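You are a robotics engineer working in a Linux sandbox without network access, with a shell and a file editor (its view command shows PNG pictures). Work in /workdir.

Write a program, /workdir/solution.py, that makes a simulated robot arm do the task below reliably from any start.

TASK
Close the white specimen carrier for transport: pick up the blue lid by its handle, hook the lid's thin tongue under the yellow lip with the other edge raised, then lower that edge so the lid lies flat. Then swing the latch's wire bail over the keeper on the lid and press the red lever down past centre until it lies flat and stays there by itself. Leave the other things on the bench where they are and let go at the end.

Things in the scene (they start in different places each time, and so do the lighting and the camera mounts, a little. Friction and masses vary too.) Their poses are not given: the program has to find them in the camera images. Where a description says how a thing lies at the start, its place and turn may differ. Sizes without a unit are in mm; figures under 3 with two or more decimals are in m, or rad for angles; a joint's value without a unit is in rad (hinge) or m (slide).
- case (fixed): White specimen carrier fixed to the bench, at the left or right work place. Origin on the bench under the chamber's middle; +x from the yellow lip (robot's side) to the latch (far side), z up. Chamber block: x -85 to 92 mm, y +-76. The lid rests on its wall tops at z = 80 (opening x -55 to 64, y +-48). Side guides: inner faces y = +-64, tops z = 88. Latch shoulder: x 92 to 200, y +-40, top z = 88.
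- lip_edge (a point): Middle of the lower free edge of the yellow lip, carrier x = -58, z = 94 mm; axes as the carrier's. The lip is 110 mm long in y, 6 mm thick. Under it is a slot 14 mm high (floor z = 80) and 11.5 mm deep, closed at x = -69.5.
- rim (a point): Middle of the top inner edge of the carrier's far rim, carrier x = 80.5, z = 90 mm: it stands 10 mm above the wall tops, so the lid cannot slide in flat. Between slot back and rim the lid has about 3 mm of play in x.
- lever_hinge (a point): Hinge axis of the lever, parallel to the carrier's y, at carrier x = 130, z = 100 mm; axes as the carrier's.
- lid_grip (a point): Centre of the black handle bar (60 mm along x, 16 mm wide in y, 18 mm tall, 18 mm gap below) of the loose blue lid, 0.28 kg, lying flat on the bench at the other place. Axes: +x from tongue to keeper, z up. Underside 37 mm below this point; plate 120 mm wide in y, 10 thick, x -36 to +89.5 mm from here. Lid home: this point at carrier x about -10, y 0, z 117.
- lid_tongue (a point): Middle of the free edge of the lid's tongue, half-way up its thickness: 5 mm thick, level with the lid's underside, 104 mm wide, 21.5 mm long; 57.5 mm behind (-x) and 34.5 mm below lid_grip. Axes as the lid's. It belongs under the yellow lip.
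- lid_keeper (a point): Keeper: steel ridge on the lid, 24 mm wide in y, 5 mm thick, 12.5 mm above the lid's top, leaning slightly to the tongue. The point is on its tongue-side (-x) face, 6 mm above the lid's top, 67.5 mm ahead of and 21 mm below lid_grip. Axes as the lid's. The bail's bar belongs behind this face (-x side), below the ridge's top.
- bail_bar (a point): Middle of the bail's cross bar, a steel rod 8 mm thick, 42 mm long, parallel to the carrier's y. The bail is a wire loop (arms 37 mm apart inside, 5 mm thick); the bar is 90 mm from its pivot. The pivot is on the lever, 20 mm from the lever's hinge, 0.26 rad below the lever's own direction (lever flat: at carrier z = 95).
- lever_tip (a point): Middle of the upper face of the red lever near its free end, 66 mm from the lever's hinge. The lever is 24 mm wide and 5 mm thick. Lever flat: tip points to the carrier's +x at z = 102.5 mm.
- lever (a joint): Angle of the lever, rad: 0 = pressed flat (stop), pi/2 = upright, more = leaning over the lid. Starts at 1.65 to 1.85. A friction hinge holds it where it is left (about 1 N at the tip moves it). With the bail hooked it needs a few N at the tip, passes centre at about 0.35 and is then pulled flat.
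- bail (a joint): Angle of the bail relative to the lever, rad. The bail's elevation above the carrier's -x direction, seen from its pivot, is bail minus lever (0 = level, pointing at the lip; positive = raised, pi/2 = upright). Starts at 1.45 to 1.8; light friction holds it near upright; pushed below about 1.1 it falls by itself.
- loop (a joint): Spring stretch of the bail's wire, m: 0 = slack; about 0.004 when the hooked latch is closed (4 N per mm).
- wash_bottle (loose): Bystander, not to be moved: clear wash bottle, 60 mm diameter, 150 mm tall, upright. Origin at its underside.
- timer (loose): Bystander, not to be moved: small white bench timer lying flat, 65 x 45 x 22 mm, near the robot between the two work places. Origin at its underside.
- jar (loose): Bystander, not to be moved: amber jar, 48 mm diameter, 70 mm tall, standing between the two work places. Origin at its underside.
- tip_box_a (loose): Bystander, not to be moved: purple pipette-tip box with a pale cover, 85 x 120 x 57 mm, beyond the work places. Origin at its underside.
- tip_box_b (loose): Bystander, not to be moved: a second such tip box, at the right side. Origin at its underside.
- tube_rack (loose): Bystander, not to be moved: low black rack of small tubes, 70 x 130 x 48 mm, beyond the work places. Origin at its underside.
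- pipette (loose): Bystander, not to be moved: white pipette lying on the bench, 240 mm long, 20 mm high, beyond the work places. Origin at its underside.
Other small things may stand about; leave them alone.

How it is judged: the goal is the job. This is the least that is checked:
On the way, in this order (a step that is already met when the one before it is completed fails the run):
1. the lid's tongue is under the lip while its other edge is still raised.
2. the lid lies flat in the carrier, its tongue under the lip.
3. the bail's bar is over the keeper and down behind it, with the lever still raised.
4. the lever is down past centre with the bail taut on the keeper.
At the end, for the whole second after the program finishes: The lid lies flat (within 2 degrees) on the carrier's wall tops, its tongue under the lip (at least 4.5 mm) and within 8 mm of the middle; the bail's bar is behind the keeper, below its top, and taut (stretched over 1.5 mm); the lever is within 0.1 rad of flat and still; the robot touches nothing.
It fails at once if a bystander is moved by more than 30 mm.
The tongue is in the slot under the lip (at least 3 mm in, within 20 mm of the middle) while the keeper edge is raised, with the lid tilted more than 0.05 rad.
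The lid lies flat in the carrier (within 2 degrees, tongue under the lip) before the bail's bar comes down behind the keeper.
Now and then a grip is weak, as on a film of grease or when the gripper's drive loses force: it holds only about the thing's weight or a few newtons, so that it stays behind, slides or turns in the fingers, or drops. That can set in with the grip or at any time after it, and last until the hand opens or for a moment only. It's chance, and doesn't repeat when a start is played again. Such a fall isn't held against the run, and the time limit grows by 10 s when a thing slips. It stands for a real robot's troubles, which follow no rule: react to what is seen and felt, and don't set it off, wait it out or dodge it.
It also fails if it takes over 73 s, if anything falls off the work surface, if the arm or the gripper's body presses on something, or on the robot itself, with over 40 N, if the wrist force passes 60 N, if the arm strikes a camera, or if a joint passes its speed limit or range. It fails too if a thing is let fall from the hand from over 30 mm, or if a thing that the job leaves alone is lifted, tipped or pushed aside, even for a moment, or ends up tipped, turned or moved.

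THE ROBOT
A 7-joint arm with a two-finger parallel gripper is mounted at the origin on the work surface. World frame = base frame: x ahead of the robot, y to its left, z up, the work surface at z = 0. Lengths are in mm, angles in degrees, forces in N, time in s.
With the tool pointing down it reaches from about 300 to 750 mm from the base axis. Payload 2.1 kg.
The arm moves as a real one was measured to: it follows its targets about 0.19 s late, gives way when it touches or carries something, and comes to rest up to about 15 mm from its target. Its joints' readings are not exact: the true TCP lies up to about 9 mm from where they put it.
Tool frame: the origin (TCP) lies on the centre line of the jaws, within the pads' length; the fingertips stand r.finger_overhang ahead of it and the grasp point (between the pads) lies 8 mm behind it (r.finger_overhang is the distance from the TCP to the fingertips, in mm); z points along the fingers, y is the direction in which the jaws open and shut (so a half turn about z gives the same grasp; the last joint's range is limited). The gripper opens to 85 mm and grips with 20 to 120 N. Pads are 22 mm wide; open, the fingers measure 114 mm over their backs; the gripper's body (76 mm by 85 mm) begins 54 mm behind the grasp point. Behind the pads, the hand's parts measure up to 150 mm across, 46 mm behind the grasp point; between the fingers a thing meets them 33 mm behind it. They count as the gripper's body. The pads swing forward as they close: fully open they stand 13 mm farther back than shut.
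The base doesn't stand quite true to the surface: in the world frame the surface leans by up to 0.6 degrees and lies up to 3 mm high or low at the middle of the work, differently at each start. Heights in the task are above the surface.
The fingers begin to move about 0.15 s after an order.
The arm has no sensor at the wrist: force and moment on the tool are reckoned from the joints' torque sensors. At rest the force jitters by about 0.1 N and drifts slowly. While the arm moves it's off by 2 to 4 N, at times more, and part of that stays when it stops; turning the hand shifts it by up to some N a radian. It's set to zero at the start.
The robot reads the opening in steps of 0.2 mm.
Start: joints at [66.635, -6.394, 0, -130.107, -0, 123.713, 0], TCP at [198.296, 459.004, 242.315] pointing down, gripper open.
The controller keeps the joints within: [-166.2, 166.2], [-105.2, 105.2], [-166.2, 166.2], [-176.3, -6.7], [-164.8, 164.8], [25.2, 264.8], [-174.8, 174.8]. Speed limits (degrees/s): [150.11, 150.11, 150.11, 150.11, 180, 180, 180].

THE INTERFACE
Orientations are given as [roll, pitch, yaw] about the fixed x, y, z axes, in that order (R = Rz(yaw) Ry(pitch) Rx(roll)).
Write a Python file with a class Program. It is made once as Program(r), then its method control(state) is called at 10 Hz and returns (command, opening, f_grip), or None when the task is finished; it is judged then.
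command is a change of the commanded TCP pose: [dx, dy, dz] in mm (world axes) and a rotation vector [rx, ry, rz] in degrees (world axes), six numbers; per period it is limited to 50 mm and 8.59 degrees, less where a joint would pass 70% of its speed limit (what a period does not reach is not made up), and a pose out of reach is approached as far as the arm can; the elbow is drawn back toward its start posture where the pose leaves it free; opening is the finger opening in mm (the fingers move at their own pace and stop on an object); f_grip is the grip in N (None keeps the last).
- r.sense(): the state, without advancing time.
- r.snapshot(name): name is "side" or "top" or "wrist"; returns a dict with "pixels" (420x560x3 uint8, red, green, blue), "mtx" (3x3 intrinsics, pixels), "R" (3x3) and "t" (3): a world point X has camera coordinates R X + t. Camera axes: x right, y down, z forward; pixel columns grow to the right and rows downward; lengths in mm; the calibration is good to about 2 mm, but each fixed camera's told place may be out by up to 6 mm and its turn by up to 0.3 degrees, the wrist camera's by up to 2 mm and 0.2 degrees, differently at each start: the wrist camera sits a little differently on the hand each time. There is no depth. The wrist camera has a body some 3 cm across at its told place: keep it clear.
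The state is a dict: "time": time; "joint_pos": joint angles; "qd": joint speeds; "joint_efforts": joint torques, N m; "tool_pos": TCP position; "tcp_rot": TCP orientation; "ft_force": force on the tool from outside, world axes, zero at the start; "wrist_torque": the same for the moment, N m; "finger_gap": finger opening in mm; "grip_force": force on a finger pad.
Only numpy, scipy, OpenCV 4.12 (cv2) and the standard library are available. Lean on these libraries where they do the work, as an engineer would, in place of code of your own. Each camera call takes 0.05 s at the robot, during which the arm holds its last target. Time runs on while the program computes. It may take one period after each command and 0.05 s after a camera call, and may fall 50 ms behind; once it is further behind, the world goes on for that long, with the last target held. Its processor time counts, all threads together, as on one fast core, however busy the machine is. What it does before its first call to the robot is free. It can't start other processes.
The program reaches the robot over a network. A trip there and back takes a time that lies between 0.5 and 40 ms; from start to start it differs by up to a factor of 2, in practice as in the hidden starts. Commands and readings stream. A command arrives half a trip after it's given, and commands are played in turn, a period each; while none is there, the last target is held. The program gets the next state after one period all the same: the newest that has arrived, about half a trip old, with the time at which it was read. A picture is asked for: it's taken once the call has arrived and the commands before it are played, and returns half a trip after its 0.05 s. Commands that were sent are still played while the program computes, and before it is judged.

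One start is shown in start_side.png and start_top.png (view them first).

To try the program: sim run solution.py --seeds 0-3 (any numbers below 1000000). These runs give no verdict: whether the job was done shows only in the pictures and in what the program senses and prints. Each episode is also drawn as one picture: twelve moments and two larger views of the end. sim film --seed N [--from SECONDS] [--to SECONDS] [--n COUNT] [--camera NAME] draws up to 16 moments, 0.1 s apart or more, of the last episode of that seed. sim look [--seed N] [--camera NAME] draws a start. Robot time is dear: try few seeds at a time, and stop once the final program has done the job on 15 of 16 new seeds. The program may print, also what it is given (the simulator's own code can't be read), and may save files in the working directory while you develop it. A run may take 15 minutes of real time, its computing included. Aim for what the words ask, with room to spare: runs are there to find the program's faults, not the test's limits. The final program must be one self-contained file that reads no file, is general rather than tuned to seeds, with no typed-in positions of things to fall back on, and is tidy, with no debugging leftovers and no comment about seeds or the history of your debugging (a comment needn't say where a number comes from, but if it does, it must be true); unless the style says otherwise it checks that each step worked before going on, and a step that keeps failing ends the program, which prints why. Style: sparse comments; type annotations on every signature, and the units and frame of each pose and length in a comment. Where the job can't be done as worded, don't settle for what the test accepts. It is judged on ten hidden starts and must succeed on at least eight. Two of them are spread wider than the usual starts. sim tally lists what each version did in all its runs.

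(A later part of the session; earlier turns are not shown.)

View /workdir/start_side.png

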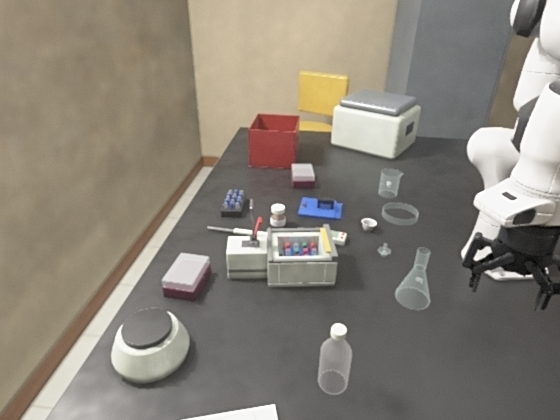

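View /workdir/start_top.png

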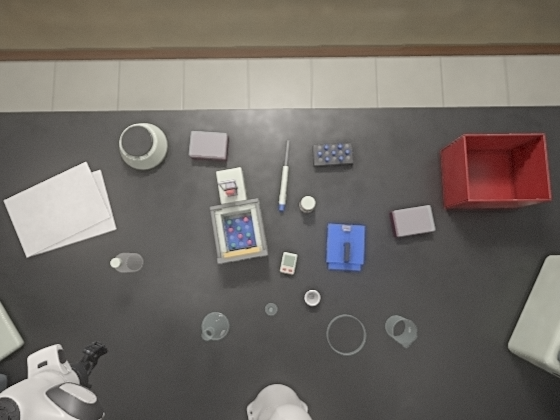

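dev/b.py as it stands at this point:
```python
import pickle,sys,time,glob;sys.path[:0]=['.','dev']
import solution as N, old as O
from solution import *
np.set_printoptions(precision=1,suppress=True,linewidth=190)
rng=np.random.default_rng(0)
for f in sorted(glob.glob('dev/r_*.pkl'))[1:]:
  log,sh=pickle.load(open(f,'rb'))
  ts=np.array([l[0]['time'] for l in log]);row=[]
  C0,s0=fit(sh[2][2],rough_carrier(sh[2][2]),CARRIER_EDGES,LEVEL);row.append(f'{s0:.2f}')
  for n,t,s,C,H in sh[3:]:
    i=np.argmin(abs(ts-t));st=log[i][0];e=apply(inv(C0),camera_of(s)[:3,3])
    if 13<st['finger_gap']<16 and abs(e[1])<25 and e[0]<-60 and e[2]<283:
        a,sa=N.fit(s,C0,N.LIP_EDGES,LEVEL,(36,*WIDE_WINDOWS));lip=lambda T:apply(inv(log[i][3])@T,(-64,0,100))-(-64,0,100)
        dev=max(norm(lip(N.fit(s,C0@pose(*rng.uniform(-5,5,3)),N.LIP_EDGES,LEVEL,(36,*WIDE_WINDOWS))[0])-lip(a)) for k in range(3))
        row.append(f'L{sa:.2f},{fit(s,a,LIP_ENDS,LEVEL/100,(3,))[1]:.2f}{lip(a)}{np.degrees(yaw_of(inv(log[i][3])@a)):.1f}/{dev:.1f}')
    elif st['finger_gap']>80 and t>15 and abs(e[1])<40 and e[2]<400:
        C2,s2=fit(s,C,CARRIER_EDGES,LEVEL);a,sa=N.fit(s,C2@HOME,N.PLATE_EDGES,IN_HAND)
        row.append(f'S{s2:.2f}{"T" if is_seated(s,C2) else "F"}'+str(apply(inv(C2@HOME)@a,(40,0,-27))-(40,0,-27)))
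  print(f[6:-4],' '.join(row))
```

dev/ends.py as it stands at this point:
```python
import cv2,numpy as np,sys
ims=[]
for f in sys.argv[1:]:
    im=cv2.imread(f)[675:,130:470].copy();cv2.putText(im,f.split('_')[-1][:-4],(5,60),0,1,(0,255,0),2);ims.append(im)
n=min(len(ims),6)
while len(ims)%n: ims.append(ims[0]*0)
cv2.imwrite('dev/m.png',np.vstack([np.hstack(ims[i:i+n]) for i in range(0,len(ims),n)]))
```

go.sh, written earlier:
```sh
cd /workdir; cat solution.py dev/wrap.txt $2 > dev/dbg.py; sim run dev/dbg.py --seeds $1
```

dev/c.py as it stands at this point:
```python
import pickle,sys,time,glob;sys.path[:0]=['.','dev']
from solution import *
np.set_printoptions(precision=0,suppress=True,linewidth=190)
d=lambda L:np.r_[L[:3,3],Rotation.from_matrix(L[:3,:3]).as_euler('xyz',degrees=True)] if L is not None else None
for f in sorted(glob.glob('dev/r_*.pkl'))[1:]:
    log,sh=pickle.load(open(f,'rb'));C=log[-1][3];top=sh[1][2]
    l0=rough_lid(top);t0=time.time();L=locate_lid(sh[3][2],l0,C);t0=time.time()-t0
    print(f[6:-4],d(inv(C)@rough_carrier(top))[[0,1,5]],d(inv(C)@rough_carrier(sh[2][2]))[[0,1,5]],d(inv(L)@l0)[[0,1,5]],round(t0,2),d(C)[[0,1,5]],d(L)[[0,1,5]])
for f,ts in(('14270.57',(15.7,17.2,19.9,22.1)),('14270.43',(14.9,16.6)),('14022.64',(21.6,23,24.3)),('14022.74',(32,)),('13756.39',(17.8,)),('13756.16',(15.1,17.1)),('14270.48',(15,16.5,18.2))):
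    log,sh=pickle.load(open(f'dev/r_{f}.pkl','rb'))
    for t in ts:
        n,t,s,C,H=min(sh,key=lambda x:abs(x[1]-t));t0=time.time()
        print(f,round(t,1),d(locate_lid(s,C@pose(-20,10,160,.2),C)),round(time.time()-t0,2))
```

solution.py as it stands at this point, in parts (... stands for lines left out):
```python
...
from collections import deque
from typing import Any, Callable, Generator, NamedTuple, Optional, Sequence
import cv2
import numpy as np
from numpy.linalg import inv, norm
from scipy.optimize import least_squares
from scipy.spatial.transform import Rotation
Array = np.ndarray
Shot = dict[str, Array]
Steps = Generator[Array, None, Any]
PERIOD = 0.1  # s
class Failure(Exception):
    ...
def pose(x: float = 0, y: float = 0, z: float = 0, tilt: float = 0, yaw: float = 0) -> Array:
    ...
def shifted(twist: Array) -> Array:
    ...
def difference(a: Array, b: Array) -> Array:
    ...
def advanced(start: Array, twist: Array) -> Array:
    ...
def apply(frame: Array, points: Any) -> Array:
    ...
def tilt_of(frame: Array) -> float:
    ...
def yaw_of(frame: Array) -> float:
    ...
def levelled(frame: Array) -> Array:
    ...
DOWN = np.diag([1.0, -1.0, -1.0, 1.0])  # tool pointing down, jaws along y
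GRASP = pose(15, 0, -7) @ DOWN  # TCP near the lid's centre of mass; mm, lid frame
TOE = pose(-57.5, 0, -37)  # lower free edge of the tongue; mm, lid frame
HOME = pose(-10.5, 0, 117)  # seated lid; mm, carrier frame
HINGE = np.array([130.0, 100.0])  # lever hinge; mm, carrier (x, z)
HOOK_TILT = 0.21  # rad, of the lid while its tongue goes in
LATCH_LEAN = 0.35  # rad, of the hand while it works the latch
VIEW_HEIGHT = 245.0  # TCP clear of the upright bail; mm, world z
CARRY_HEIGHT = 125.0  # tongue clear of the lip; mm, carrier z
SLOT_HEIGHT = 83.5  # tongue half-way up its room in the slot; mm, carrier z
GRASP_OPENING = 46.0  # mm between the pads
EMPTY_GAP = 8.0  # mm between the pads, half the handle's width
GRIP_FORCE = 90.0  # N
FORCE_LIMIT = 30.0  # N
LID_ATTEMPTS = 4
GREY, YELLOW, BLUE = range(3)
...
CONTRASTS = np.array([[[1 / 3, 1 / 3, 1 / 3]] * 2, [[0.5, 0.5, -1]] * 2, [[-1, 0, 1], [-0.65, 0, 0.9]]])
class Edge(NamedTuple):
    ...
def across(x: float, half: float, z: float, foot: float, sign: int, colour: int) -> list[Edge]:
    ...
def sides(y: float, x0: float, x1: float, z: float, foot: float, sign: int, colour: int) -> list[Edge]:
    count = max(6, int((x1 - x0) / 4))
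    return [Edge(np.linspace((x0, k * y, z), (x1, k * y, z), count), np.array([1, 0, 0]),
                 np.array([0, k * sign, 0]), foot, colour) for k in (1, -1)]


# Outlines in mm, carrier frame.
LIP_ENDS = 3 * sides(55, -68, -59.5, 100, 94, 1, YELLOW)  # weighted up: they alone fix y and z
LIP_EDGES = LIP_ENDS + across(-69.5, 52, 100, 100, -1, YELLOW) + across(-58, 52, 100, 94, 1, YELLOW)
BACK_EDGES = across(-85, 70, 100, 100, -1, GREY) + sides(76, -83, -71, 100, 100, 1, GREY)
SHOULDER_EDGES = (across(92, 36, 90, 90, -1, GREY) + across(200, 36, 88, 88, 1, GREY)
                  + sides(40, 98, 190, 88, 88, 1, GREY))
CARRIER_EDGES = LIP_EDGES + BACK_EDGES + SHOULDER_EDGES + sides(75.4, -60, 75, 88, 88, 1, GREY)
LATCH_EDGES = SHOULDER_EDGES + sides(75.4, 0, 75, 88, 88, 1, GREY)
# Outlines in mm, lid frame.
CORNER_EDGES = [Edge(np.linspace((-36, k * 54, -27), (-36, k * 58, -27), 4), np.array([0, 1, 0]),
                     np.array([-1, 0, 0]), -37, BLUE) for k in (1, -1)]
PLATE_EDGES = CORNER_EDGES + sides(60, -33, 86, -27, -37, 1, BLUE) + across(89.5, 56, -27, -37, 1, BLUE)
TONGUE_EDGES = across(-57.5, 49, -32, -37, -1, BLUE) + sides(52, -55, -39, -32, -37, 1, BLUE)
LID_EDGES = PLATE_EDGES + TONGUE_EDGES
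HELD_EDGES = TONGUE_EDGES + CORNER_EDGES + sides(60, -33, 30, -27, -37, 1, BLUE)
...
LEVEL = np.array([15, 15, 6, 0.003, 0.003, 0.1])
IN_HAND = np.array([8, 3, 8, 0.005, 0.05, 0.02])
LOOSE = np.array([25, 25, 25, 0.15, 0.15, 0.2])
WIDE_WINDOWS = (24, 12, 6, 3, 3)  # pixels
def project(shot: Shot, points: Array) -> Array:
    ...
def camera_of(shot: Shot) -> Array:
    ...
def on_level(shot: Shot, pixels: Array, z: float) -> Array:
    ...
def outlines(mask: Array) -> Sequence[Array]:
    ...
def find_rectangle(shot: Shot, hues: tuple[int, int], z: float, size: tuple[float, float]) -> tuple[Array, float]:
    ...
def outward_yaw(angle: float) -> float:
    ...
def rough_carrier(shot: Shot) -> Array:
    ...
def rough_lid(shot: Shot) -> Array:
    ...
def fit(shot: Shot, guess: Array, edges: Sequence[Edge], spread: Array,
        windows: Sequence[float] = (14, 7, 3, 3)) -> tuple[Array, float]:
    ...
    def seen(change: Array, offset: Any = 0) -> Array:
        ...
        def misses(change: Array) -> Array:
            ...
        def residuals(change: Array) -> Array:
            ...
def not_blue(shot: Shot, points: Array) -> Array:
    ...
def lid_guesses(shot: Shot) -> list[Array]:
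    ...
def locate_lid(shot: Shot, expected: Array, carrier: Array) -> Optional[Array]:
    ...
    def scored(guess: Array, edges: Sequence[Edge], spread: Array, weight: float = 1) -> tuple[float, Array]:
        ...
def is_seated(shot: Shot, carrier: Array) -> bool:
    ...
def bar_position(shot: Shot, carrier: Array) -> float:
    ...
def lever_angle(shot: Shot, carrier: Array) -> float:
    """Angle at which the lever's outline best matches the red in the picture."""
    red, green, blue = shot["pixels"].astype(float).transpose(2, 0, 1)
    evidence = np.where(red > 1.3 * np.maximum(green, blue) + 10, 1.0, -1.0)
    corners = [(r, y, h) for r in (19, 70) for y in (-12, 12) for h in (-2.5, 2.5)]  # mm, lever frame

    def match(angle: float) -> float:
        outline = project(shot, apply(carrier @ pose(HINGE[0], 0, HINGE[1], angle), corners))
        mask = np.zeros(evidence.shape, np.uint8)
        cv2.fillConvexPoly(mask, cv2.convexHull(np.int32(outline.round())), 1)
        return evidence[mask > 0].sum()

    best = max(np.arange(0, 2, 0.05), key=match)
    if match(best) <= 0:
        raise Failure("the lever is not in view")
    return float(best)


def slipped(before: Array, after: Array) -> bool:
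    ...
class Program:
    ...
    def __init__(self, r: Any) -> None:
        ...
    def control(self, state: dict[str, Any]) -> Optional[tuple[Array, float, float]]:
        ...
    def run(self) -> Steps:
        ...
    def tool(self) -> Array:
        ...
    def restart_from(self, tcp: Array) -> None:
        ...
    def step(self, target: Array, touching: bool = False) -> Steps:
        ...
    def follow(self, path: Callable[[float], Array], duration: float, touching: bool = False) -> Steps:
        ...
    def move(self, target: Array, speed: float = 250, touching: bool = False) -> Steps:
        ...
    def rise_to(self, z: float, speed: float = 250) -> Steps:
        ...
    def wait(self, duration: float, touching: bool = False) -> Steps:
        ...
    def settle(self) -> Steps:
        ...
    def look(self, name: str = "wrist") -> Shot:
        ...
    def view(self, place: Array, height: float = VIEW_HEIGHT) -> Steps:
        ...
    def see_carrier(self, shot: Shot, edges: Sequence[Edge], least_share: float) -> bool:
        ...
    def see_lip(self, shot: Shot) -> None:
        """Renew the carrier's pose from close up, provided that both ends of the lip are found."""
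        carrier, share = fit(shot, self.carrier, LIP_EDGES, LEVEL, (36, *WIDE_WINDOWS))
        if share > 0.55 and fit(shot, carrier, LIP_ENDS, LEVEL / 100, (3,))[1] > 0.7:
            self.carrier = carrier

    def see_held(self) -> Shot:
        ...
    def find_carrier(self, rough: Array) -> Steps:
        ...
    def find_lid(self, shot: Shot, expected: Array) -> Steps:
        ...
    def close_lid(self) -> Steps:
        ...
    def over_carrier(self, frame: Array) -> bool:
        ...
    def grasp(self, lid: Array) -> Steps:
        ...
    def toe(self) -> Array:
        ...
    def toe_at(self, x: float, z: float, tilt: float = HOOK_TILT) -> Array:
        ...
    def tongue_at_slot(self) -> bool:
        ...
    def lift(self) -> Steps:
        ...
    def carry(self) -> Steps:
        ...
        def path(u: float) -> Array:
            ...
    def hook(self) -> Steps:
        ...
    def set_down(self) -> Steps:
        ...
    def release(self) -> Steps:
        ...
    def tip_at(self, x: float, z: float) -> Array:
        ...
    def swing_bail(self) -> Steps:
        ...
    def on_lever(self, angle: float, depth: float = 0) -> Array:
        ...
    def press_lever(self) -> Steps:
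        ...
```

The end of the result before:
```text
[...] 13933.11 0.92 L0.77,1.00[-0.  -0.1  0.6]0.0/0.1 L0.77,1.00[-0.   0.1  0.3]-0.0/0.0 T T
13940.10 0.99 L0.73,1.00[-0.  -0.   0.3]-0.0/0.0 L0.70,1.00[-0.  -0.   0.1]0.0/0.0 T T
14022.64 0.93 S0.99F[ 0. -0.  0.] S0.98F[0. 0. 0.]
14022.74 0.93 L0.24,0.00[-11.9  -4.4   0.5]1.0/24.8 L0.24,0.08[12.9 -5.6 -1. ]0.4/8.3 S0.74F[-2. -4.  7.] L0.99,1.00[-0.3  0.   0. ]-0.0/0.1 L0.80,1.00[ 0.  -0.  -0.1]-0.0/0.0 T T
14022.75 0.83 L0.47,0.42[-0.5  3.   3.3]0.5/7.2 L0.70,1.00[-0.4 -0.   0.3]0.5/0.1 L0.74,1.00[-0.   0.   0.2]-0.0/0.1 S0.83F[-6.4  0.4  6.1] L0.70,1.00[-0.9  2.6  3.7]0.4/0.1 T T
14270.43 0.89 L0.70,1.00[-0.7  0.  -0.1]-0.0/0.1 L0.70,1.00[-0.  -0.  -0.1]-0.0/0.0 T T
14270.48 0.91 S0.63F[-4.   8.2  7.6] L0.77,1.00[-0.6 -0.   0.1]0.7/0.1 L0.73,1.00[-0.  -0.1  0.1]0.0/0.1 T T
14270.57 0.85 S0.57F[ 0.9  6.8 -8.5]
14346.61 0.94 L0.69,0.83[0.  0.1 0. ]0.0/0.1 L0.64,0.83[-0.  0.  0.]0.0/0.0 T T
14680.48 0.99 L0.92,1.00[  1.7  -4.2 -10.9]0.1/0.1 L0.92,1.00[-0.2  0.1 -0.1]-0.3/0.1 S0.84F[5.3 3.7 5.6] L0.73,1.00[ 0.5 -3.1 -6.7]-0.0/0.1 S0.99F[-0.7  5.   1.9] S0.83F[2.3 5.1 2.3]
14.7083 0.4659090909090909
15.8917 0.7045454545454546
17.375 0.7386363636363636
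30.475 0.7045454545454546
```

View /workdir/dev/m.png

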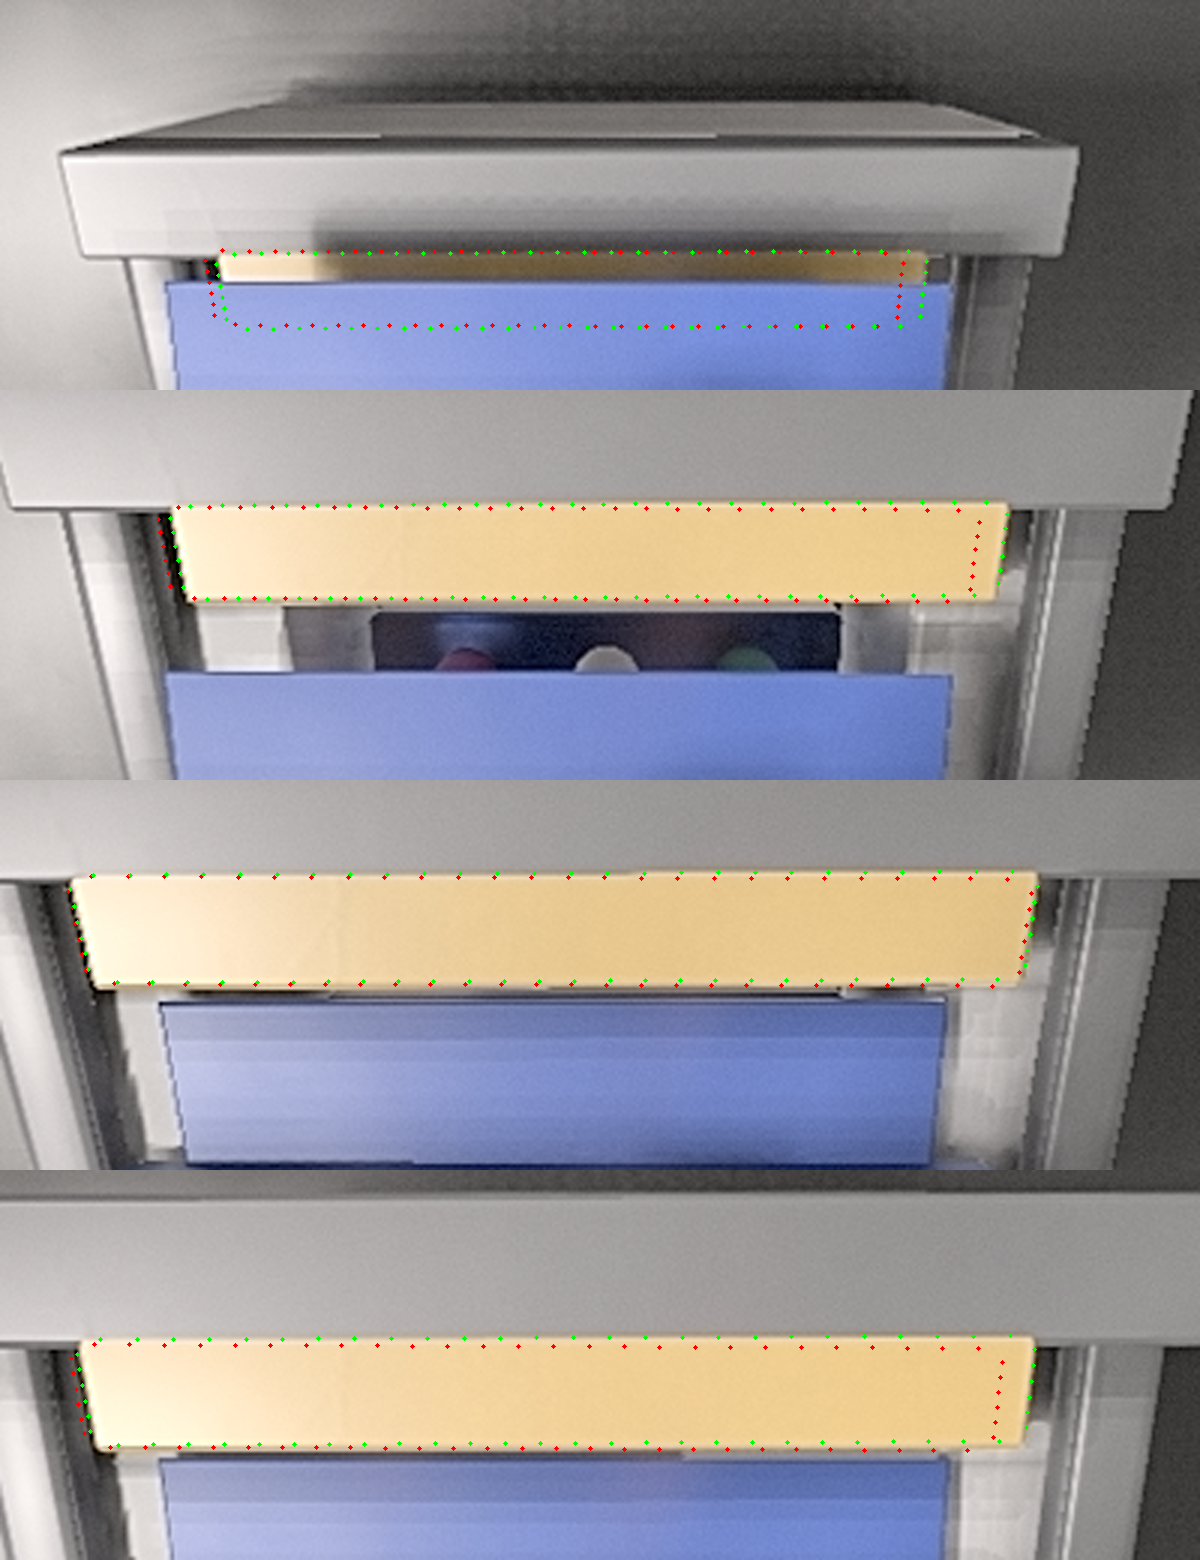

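```bash
cd /workdir; sed -i 's/across(-69.5, 52/across(-69.9, 52/; s/across(-58, 52/across(-57.7, 52/; s/(3,))\[1\] > 0.7:/(3,))[1] > 0.6:/' solution.py; python3 dev/b.py | sed 's/S0\.[0-9]*T\[[^]]*\]/T/g'; sim run solution.py --seeds 107; sim run solution.py --seeds 200-207
```

```text
13646.54 0.93 L0.90,0.75[-0.   0.2  0.4]0.5/0.1 L0.90,0.75[-0.6 -0.   0.1]0.5/0.0 T T
13646.72 0.96 L1.00,1.00[ 0.3 -0.   0. ]0.1/0.1 L1.00,1.00[ 0.4  0.  -0.1]-0.0/0.1 T T
13646.86 0.91 L1.00,1.00[ 0.4  0.1 -0.3]0.1/0.1 L1.00,1.00[ 0.4  0.  -0.1]0.0/0.1 T T
13647.07 0.99 L1.00,1.00[0.3 0.1 0.6]0.1/0.1 L1.00,1.00[ 0.4 -0.   0.1]-0.0/0.2 T T
13755.91 0.89 L1.00,1.00[ 0.1  0.1 -0.2]0.2/0.1 L0.97,1.00[ 0.4 -0.1 -0.2]-0.0/0.1 T T
13756.16 0.99 L1.00,1.00[ 0.3  0.1 -0.1]0.1/0.3 L1.00,1.00[0.4 0.  0.1]0.0/0.0 T T
13756.39 0.99 S0.92F[ 0.7 -3.9  5.7] T T
13756.63 0.94 L0.97,0.92[0.3 0.1 0.4]0.0/0.1 L1.00,1.00[ 0.3  0.  -0.1]0.1/0.1 T T
13880.23 0.99 L1.00,1.00[0.3 0.1 0.2]0.0/0.1 L1.00,1.00[0.3 0.1 0. ]0.1/0.2 T T
13880.25 0.93 L1.00,1.00[0.3 0.1 0.3]0.2/0.1 L1.00,1.00[ 0.4  0.1 -0.1]0.1/0.1 T T
13880.29 0.88 L0.95,0.92[0.4 0.1 0. ]-0.1/0.0 L1.00,1.00[ 0.4  0.  -0. ]-0.0/0.1 T T
13880.73 0.98 L1.00,1.00[ 0.3 -0.  -0.1]0.0/0.1 L1.00,1.00[ 0.3 -0.  -0.3]0.0/0.1 T T
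13930.97 0.90 L0.99,1.00[ 0.4  0.1 -0.2]0.0/0.1 L1.00,1.00[ 0.4  0.1 -0.4]0.1/0.0 T T
13931.33 0.89 L1.00,1.00[-0.3 -0.  -0.2]0.0/0.1 L1.00,1.00[ 0.4 -0.  -0.3]-0.0/0.1 T T
13933.11 0.91 L1.00,1.00[ 0.4 -0.   0.5]0.1/0.1 L1.00,1.00[0.3 0.1 0.1]0.0/0.1 T T
13940.10 0.99 L1.00,1.00[0.3 0.  0.1]0.1/0.1 L1.00,1.00[ 0.4  0.  -0. ]0.0/0.1 T T
14022.64 0.99 S0.99F[-0.  0.  0.] S0.98F[ 0. -0.  0.]
14022.74 0.95 L0.25,0.00[-12.2  -4.4   0.4]1.0/24.8 L0.23,0.00[11.4 -4.3  1.5]0.3/3.5 S0.75F[-2.3 -3.9  7.4] L1.00,1.00[-0.   0.1 -0. ]-0.0/0.1 L1.00,1.00[ 0.3 -0.  -0.2]0.0/0.1 T T
14022.75 0.84 L0.47,0.42[-0.2  3.   3.5]0.5/0.4 L1.00,1.00[ 0.  -0.   0.3]0.5/0.1 L1.00,1.00[0.4 0.1 0.2]0.1/0.2 S0.90F[-6.2  0.4  6.1] L0.95,1.00[-0.4  2.6  3.7]0.5/0.1 T T
14270.43 0.92 L1.00,1.00[-0.3 -0.  -0. ]-0.0/0.0 L1.00,1.00[ 0.4 -0.  -0. ]-0.1/0.0 T T
14270.48 0.93 S0.67F[-3.8  8.2  7.8] L1.00,1.00[-0.2 -0.1  0.1]0.7/0.1 L0.98,1.00[ 0.4 -0.1  0.1]0.0/0.1 T T
14270.57 0.88 S0.56F[ 1.2  6.8 -8.7]
14346.61 0.93 L0.93,0.83[0.4 0.1 0.1]0.1/0.1 L0.93,0.83[0.4 0.1 0.1]0.0/0.1 T T
14680.48 0.99 L1.00,1.00[  2.   -4.2 -10.9]0.0/0.1 L1.00,1.00[ 0.1  0.1 -0.2]-0.4/0.0 S0.90F[4.9 3.7 5.8] L1.00,1.00[ 0.8 -3.1 -6.6]0.0/0.1 S0.99F[-0.6  5.   1.9] S0.83F[2.2 5.1 2.2]
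seed 107: ran (36.74 s)
  peaks (forces smoothed over 0.04 s; joint_speed as a share of its limit): {'wrist_N': 8.83, 'joint_speed': 0.37}
  printed:
    The carrier is closed and latched.
seed 107 drawn, picture: /workdir/pics/film_44_107.png
1 run
seed 200: ran (37.14 s)
  peaks (forces smoothed over 0.04 s; joint_speed as a share of its limit): {'wrist_N': 9.47, 'joint_speed': 0.3}
  printed:
    The carrier is closed and latched.
seed 201: ran (36.84 s)
  peaks (forces smoothed over 0.04 s; joint_speed as a share of its limit): {'wrist_N': 6.94, 'joint_speed': 0.37}
  printed:
    The carrier is closed and latched.
seed 202: ran (35.38 s)
  peaks (forces smoothed over 0.04 s; joint_speed as a share of its limit): {'wrist_N': 6.41, 'joint_speed': 0.36}
  printed:
    The carrier is closed and latched.
seed 203: ran (36.43 s)
  peaks (forces smoothed over 0.04 s; joint_speed as a share of its limit): {'wrist_N': 12.55, 'joint_speed': 0.36}
  printed:
    The carrier is closed and latched.
seed 204: ran (36.16 s)
  peaks (forces smoothed over 0.04 s; joint_speed as a share of its limit): {'wrist_N': 8.21, 'joint_speed': 0.31}
  printed:
    The carrier is closed and latched.
seed 205: ran (52.99 s)
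  peaks (forces smoothed over 0.04 s; joint_speed as a share of its limit): {'wrist_N': 21.04, 'joint_speed': 0.32}
  printed:
    Trying again: the lever is not flat.
    Trying again: the lever is not flat.
    Trying again: the lever is not flat.
    Stopped: the lever would not stay down.
seed 206: ran (36.23 s)
  peaks (forces smoothed over 0.04 s; joint_speed as a share of its limit): {'wrist_N': 6.61, 'joint_speed': 0.37}
  printed:
    The carrier is closed and latched.
seed 207: ran (36.52 s)
  peaks (forces smoothed over 0.04 s; joint_speed as a share of its limit): {'wrist_N': 10.93, 'joint_speed': 0.36}
  printed:
    The carrier is closed and latched.
seed 200 drawn, picture: /workdir/pics/film_52_200.png
seed 201 drawn, picture: /workdir/pics/film_52_201.png
seed 202 drawn, picture: /workdir/pics/film_52_202.png
seed 203 drawn, picture: /workdir/pics/film_52_203.png
seed 204 drawn, picture: /workdir/pics/film_52_204.png
seed 205 drawn, picture: /workdir/pics/film_52_205.png
seed 206 drawn, picture: /workdir/pics/film_52_206.png
seed 207 drawn, picture: /workdir/pics/film_52_207.png
8 run
```

```bash
cd /workdir; python3 dev/ends.py pics/film_44_107.png pics/film_52_*.png; sim tally | tail -1
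```

View /workdir/dev/m.png

```text
version 12, solution.py as it stands: 9 runs, on seeds 107,200-207; peak wrist force 21 N, highest fall 1 mm, largest shift of a thing to be left alone 0 mm
```

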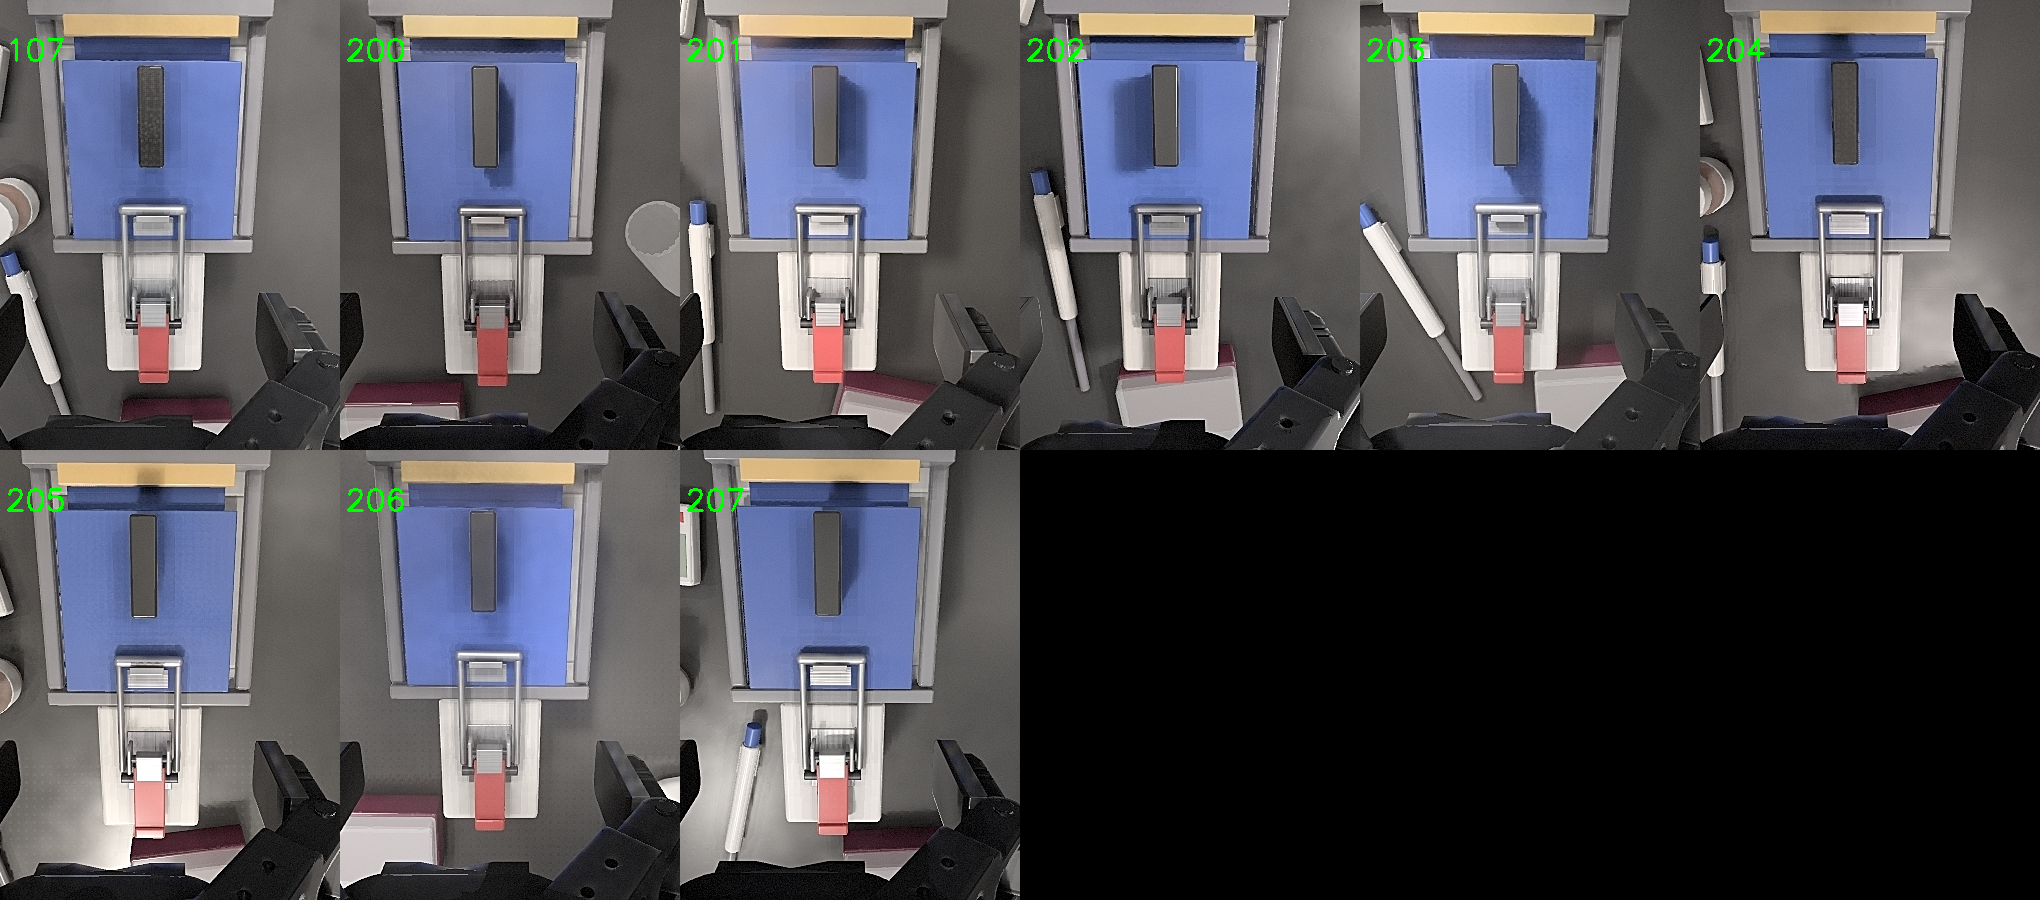

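```bash
cd /workdir; cp solution.py dev/old.py; python3 - <<'E'
s=open('solution.py').read()
a='''    evidence = np.where(red > 1.3 * np.maximum(green, blue) + 10, 1.0, -1.0)
'''
assert a in s
s=s.replace(a,'''    reddish = (red - green > 28) & (blue - green < 0.15 * (red - green))  # pink in glare, but not maroon
    evidence = np.where(reddish, 1.0, -1.0)
''')
open('solution.py','w').write(s)
E
bash dev/go.sh 205; cat > dev/c.py <<'E'
import pickle,sys,glob;sys.path[:0]=['.','dev']
from solution import *
import old
def la(m,s,C):
    try: return round(m.lever_angle(s,C),2)
    except Exception: return None
for f in sorted(glob.glob('dev/r_*.pkl'))[1:]:
    log,sh=pickle.load(open(f,'rb'));s=sh[-1][2];C=log[-1][3]
    C0=fit(sh[2][2],rough_carrier(sh[2][2]),CARRIER_EDGES,LEVEL)[0]
    print(f[6:-4],'end',la(old,s,C),la(sys.modules['solution'],s,C),'start',la(old,sh[2][2],C0),la(sys.modules['solution'],sh[2][2],C0))
E
python3 dev/c.py
```

```text
seed 205: ran (37.57 s, 0.05 s of it while the program computed)
  peaks (forces smoothed over 0.04 s; joint_speed as a share of its limit): {'wrist_N': 9.79, 'joint_speed': 0.32}
  printed:
    ID 15156.34
    The carrier is closed and latched.
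seed 205 drawn, picture: /workdir/pics/film_53_205.png
1 run
13646.54 end 0.0 0.05 start None 1.8
13646.72 end 0.0 0.05 start 1.75 1.75
13646.86 end 0.05 0.0 start 1.7 1.7
13647.07 end 0.0 0.05 start 1.85 1.85
13755.91 end 0.0 0.0 start 1.75 1.75
13756.16 end 0.0 0.05 start 1.75 1.75
13756.39 end 0.0 0.05 start 1.7 1.65
13756.63 end 0.0 0.05 start None 1.7
13880.23 end 0.05 0.05 start 1.85 1.85
13880.25 end 0.0 0.05 start None None
13880.29 end 0.0 0.05 start None 1.85
13880.73 end 0.0 0.05 start 1.8 1.75
13930.97 end 0.0 0.05 start None 1.75
13931.33 end 0.0 0.05 start None 1.85
13933.11 end 0.0 0.0 start None 1.8
13940.10 end 0.0 0.05 start 1.65 1.65
14022.64 end 1.7 1.7 start 1.7 1.7
14022.74 end 0.0 0.0 start None 1.75
14022.75 end 0.05 0.05 start None None
14270.43 end 0.0 0.0 start 1.75 1.75
14270.48 end 0.0 0.0 start 1.75 1.75
14270.57 end None 1.75 start 1.8 1.75
14346.61 end 0.05 0.05 start None 1.8
14680.48 end 0.05 0.0 start 1.85 1.8
15156.34 end 0.4 0.05 start 1.85 1.85
```

```bash
cd /workdir; sim run solution.py --seeds 300-307 | grep -vE "drawn|printed" ; sim run solution.py --seeds 308-315 | grep -vE "drawn|printed"; python3 dev/ends.py $(ls pics/film_*_3[01][0-9].png | sort -t_ -k3); sim tally | tail -1
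```

View /workdir/dev/m.png

```text
seed 300: ran (37.58 s)
  peaks (forces smoothed over 0.04 s; joint_speed as a share of its limit): {'wrist_N': 10.86, 'joint_speed': 0.35}
    The carrier is closed and latched.
seed 301: ran (37.46 s)
  peaks (forces smoothed over 0.04 s; joint_speed as a share of its limit): {'wrist_N': 12.44, 'joint_speed': 0.46}
    The carrier is closed and latched.
seed 302: ran (37.66 s)
  peaks (forces smoothed over 0.04 s; joint_speed as a share of its limit): {'wrist_N': 8.8, 'joint_speed': 0.34}
    The carrier is closed and latched.
seed 303: ran (41.16 s)
  peaks (forces smoothed over 0.04 s; joint_speed as a share of its limit): {'wrist_N': 5.87, 'joint_speed': 0.3}
    Trying again: the bail's bar is not behind the keeper.
    Trying again: the bail's bar is not behind the keeper.
    Trying again: the bail's bar is not behind the keeper.
    Stopped: the bail would not drop behind the keeper.
seed 304: ran (35.95 s)
  peaks (forces smoothed over 0.04 s; joint_speed as a share of its limit): {'wrist_N': 12.79, 'joint_speed': 0.38}
    The carrier is closed and latched.
seed 305: ran (37.63 s)
  peaks (forces smoothed over 0.04 s; joint_speed as a share of its limit): {'wrist_N': 6.87, 'joint_speed': 0.36}
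    The carrier is closed and latched.
seed 306: ran (38.83 s)
  peaks (forces smoothed over 0.04 s; joint_speed as a share of its limit): {'wrist_N': 6.64, 'joint_speed': 0.39}
    The carrier is closed and latched.
seed 307: ran (36.75 s)
  peaks (forces smoothed over 0.04 s; joint_speed as a share of its limit): {'wrist_N': 8.78, 'joint_speed': 0.35}
    The carrier is closed and latched.
8 run
seed 308: ran (37.85 s)
  peaks (forces smoothed over 0.04 s; joint_speed as a share of its limit): {'wrist_N': 13.51, 'joint_speed': 0.35}
    The carrier is closed and latched.
seed 309: ran (35.78 s)
  peaks (forces smoothed over 0.04 s; joint_speed as a share of its limit): {'wrist_N': 13.56, 'joint_speed': 0.37}
    The carrier is closed and latched.
seed 310: ran (36.55 s)
  peaks (forces smoothed over 0.04 s; joint_speed as a share of its limit): {'wrist_N': 6.13, 'joint_speed': 0.35}
    The carrier is closed and latched.
seed 311: ran (37.23 s)
  peaks (forces smoothed over 0.04 s; joint_speed as a share of its limit): {'wrist_N': 6.57, 'joint_speed': 0.32}
    The carrier is closed and latched.
seed 312: ran (36.43 s)
  peaks (forces smoothed over 0.04 s; joint_speed as a share of its limit): {'wrist_N': 9.62, 'joint_speed': 0.36}
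    The carrier is closed and latched.
seed 313: ran (37.05 s)
  peaks (forces smoothed over 0.04 s; joint_speed as a share of its limit): {'wrist_N': 13.07, 'joint_speed': 0.34}
    The carrier is closed and latched.
seed 314: ran (37.95 s)
  peaks (forces smoothed over 0.04 s; joint_speed as a share of its limit): {'wrist_N': 11.49, 'joint_speed': 0.36}
    The carrier is closed and latched.
seed 315: ran (37.63 s)
  peaks (forces smoothed over 0.04 s; joint_speed as a share of its limit): {'wrist_N': 8.81, 'joint_speed': 0.34}
    The carrier is closed and latched.
8 run
version 14, solution.py as it stands: 16 runs, on seeds 300-315; peak wrist force 14 N, highest fall 0 mm, largest shift of a thing to be left alone 0 mm
```

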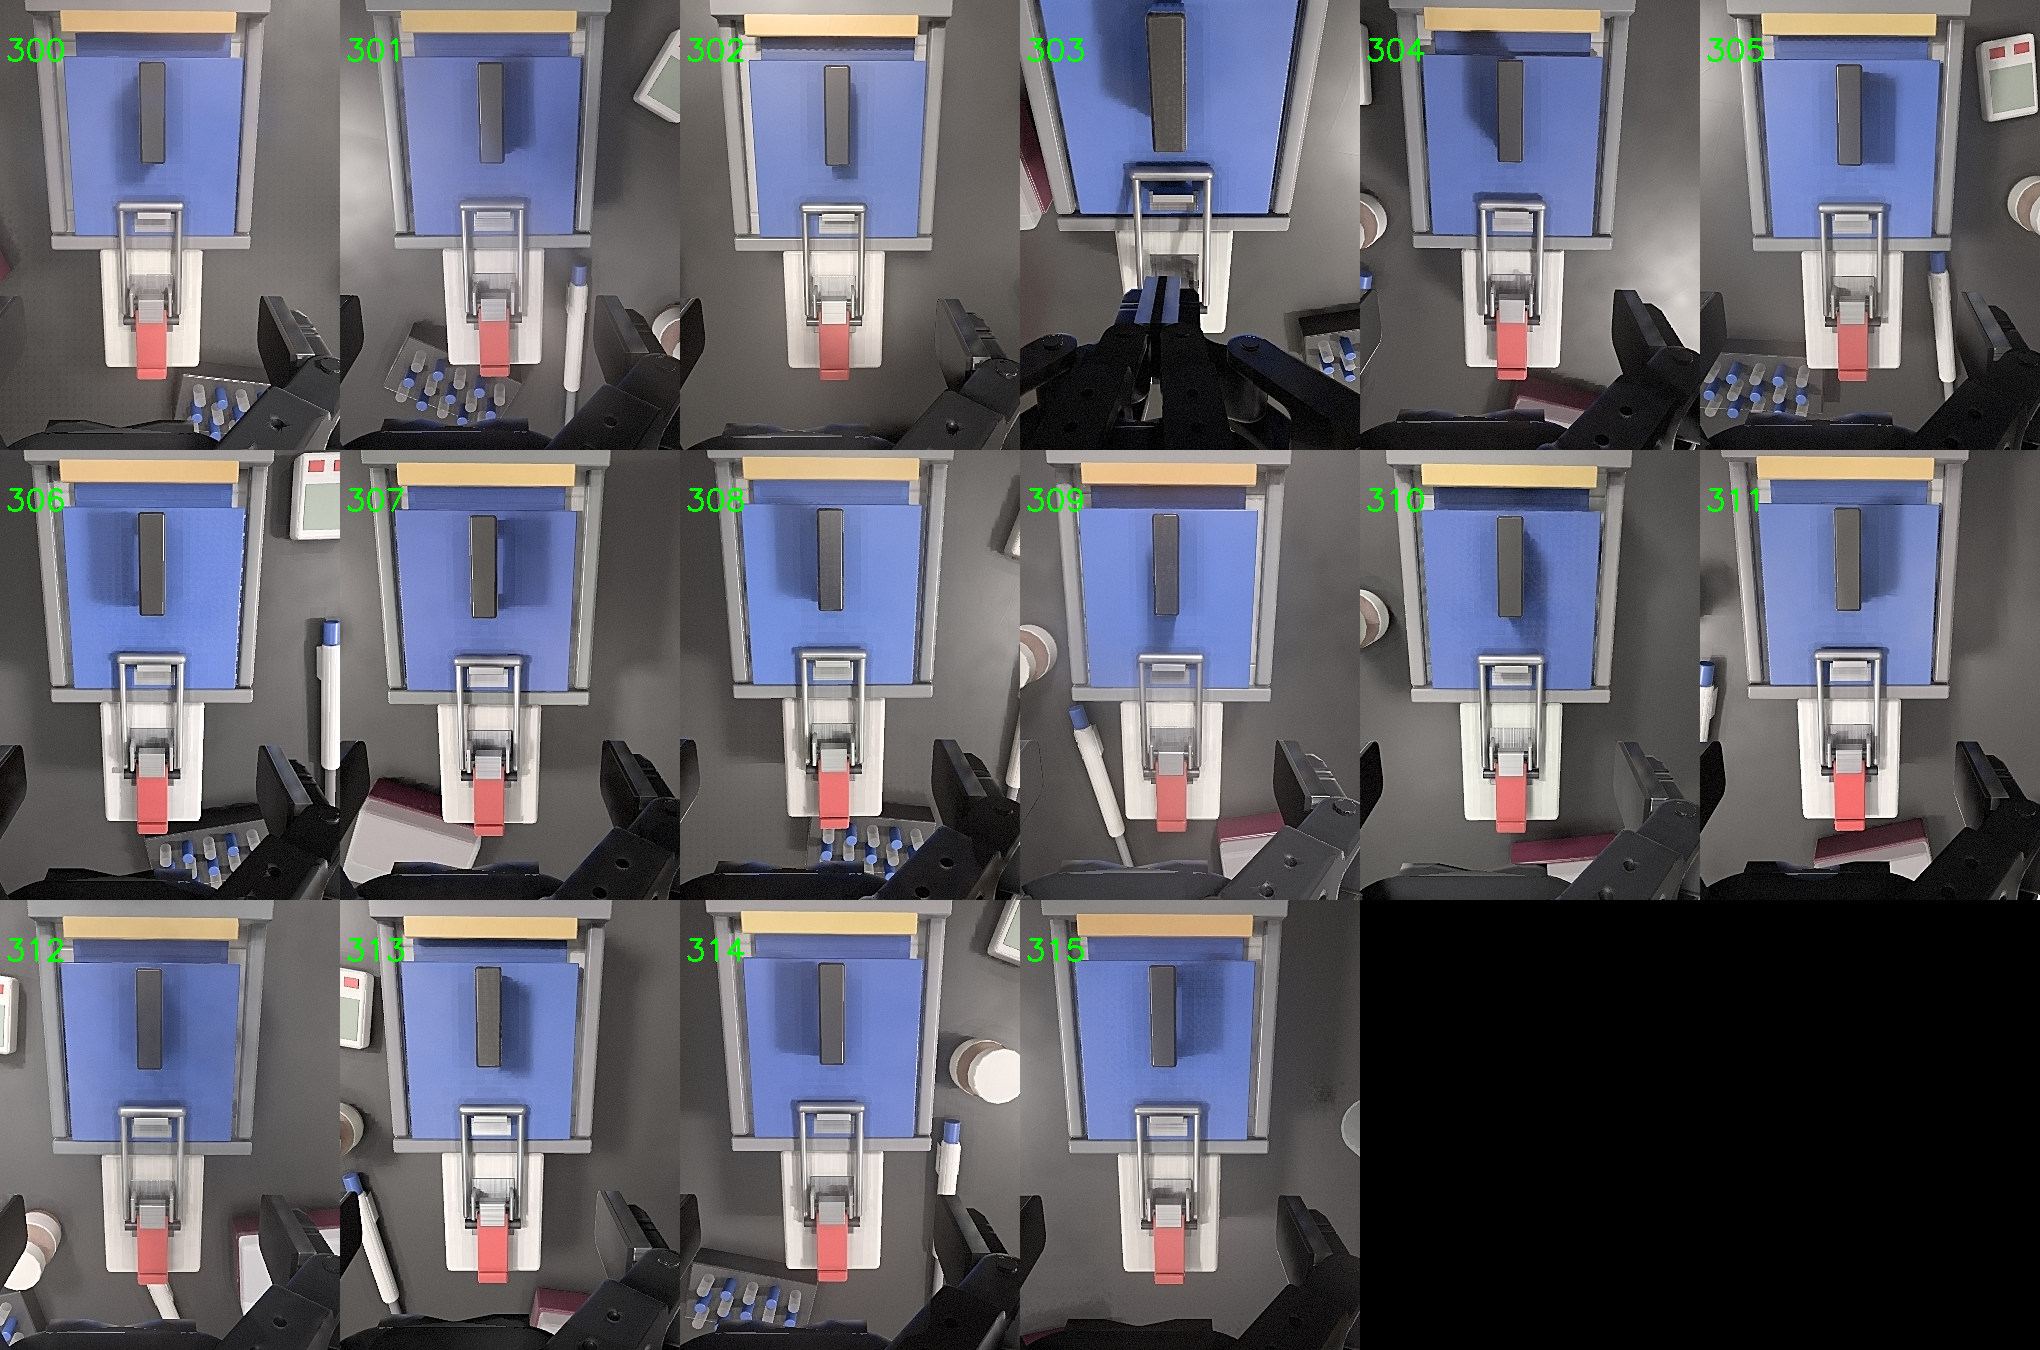

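```bash
cd /workdir; grep -nE "note|seed|pickle|open\(" solution.py; grep -n "print" solution.py; rm -rf __pycache__; sim tally | tail -1
```

```text
3:Lengths are in mm, angles in rad, forces in N and times in s unless noted.
4:A pose is a 4x4 matrix, in the world frame unless noted. The carrier and lid
365:            print("The carrier is closed and latched.")
367:            print(f"Stopped: {reason}.")
515:                print(f"Trying again: {reason}.")
604:            print("Trying again: the tongue is not centred at the slot's back.")
655:            print("Trying again: the bail's bar is not behind the keeper.")
687:            print("Trying again: the lever is not flat.")
version 14, solution.py as it stands: 16 runs, on seeds 300-315; peak wrist force 14 N, highest fall 0 mm, largest shift of a thing to be left alone 0 mm
```

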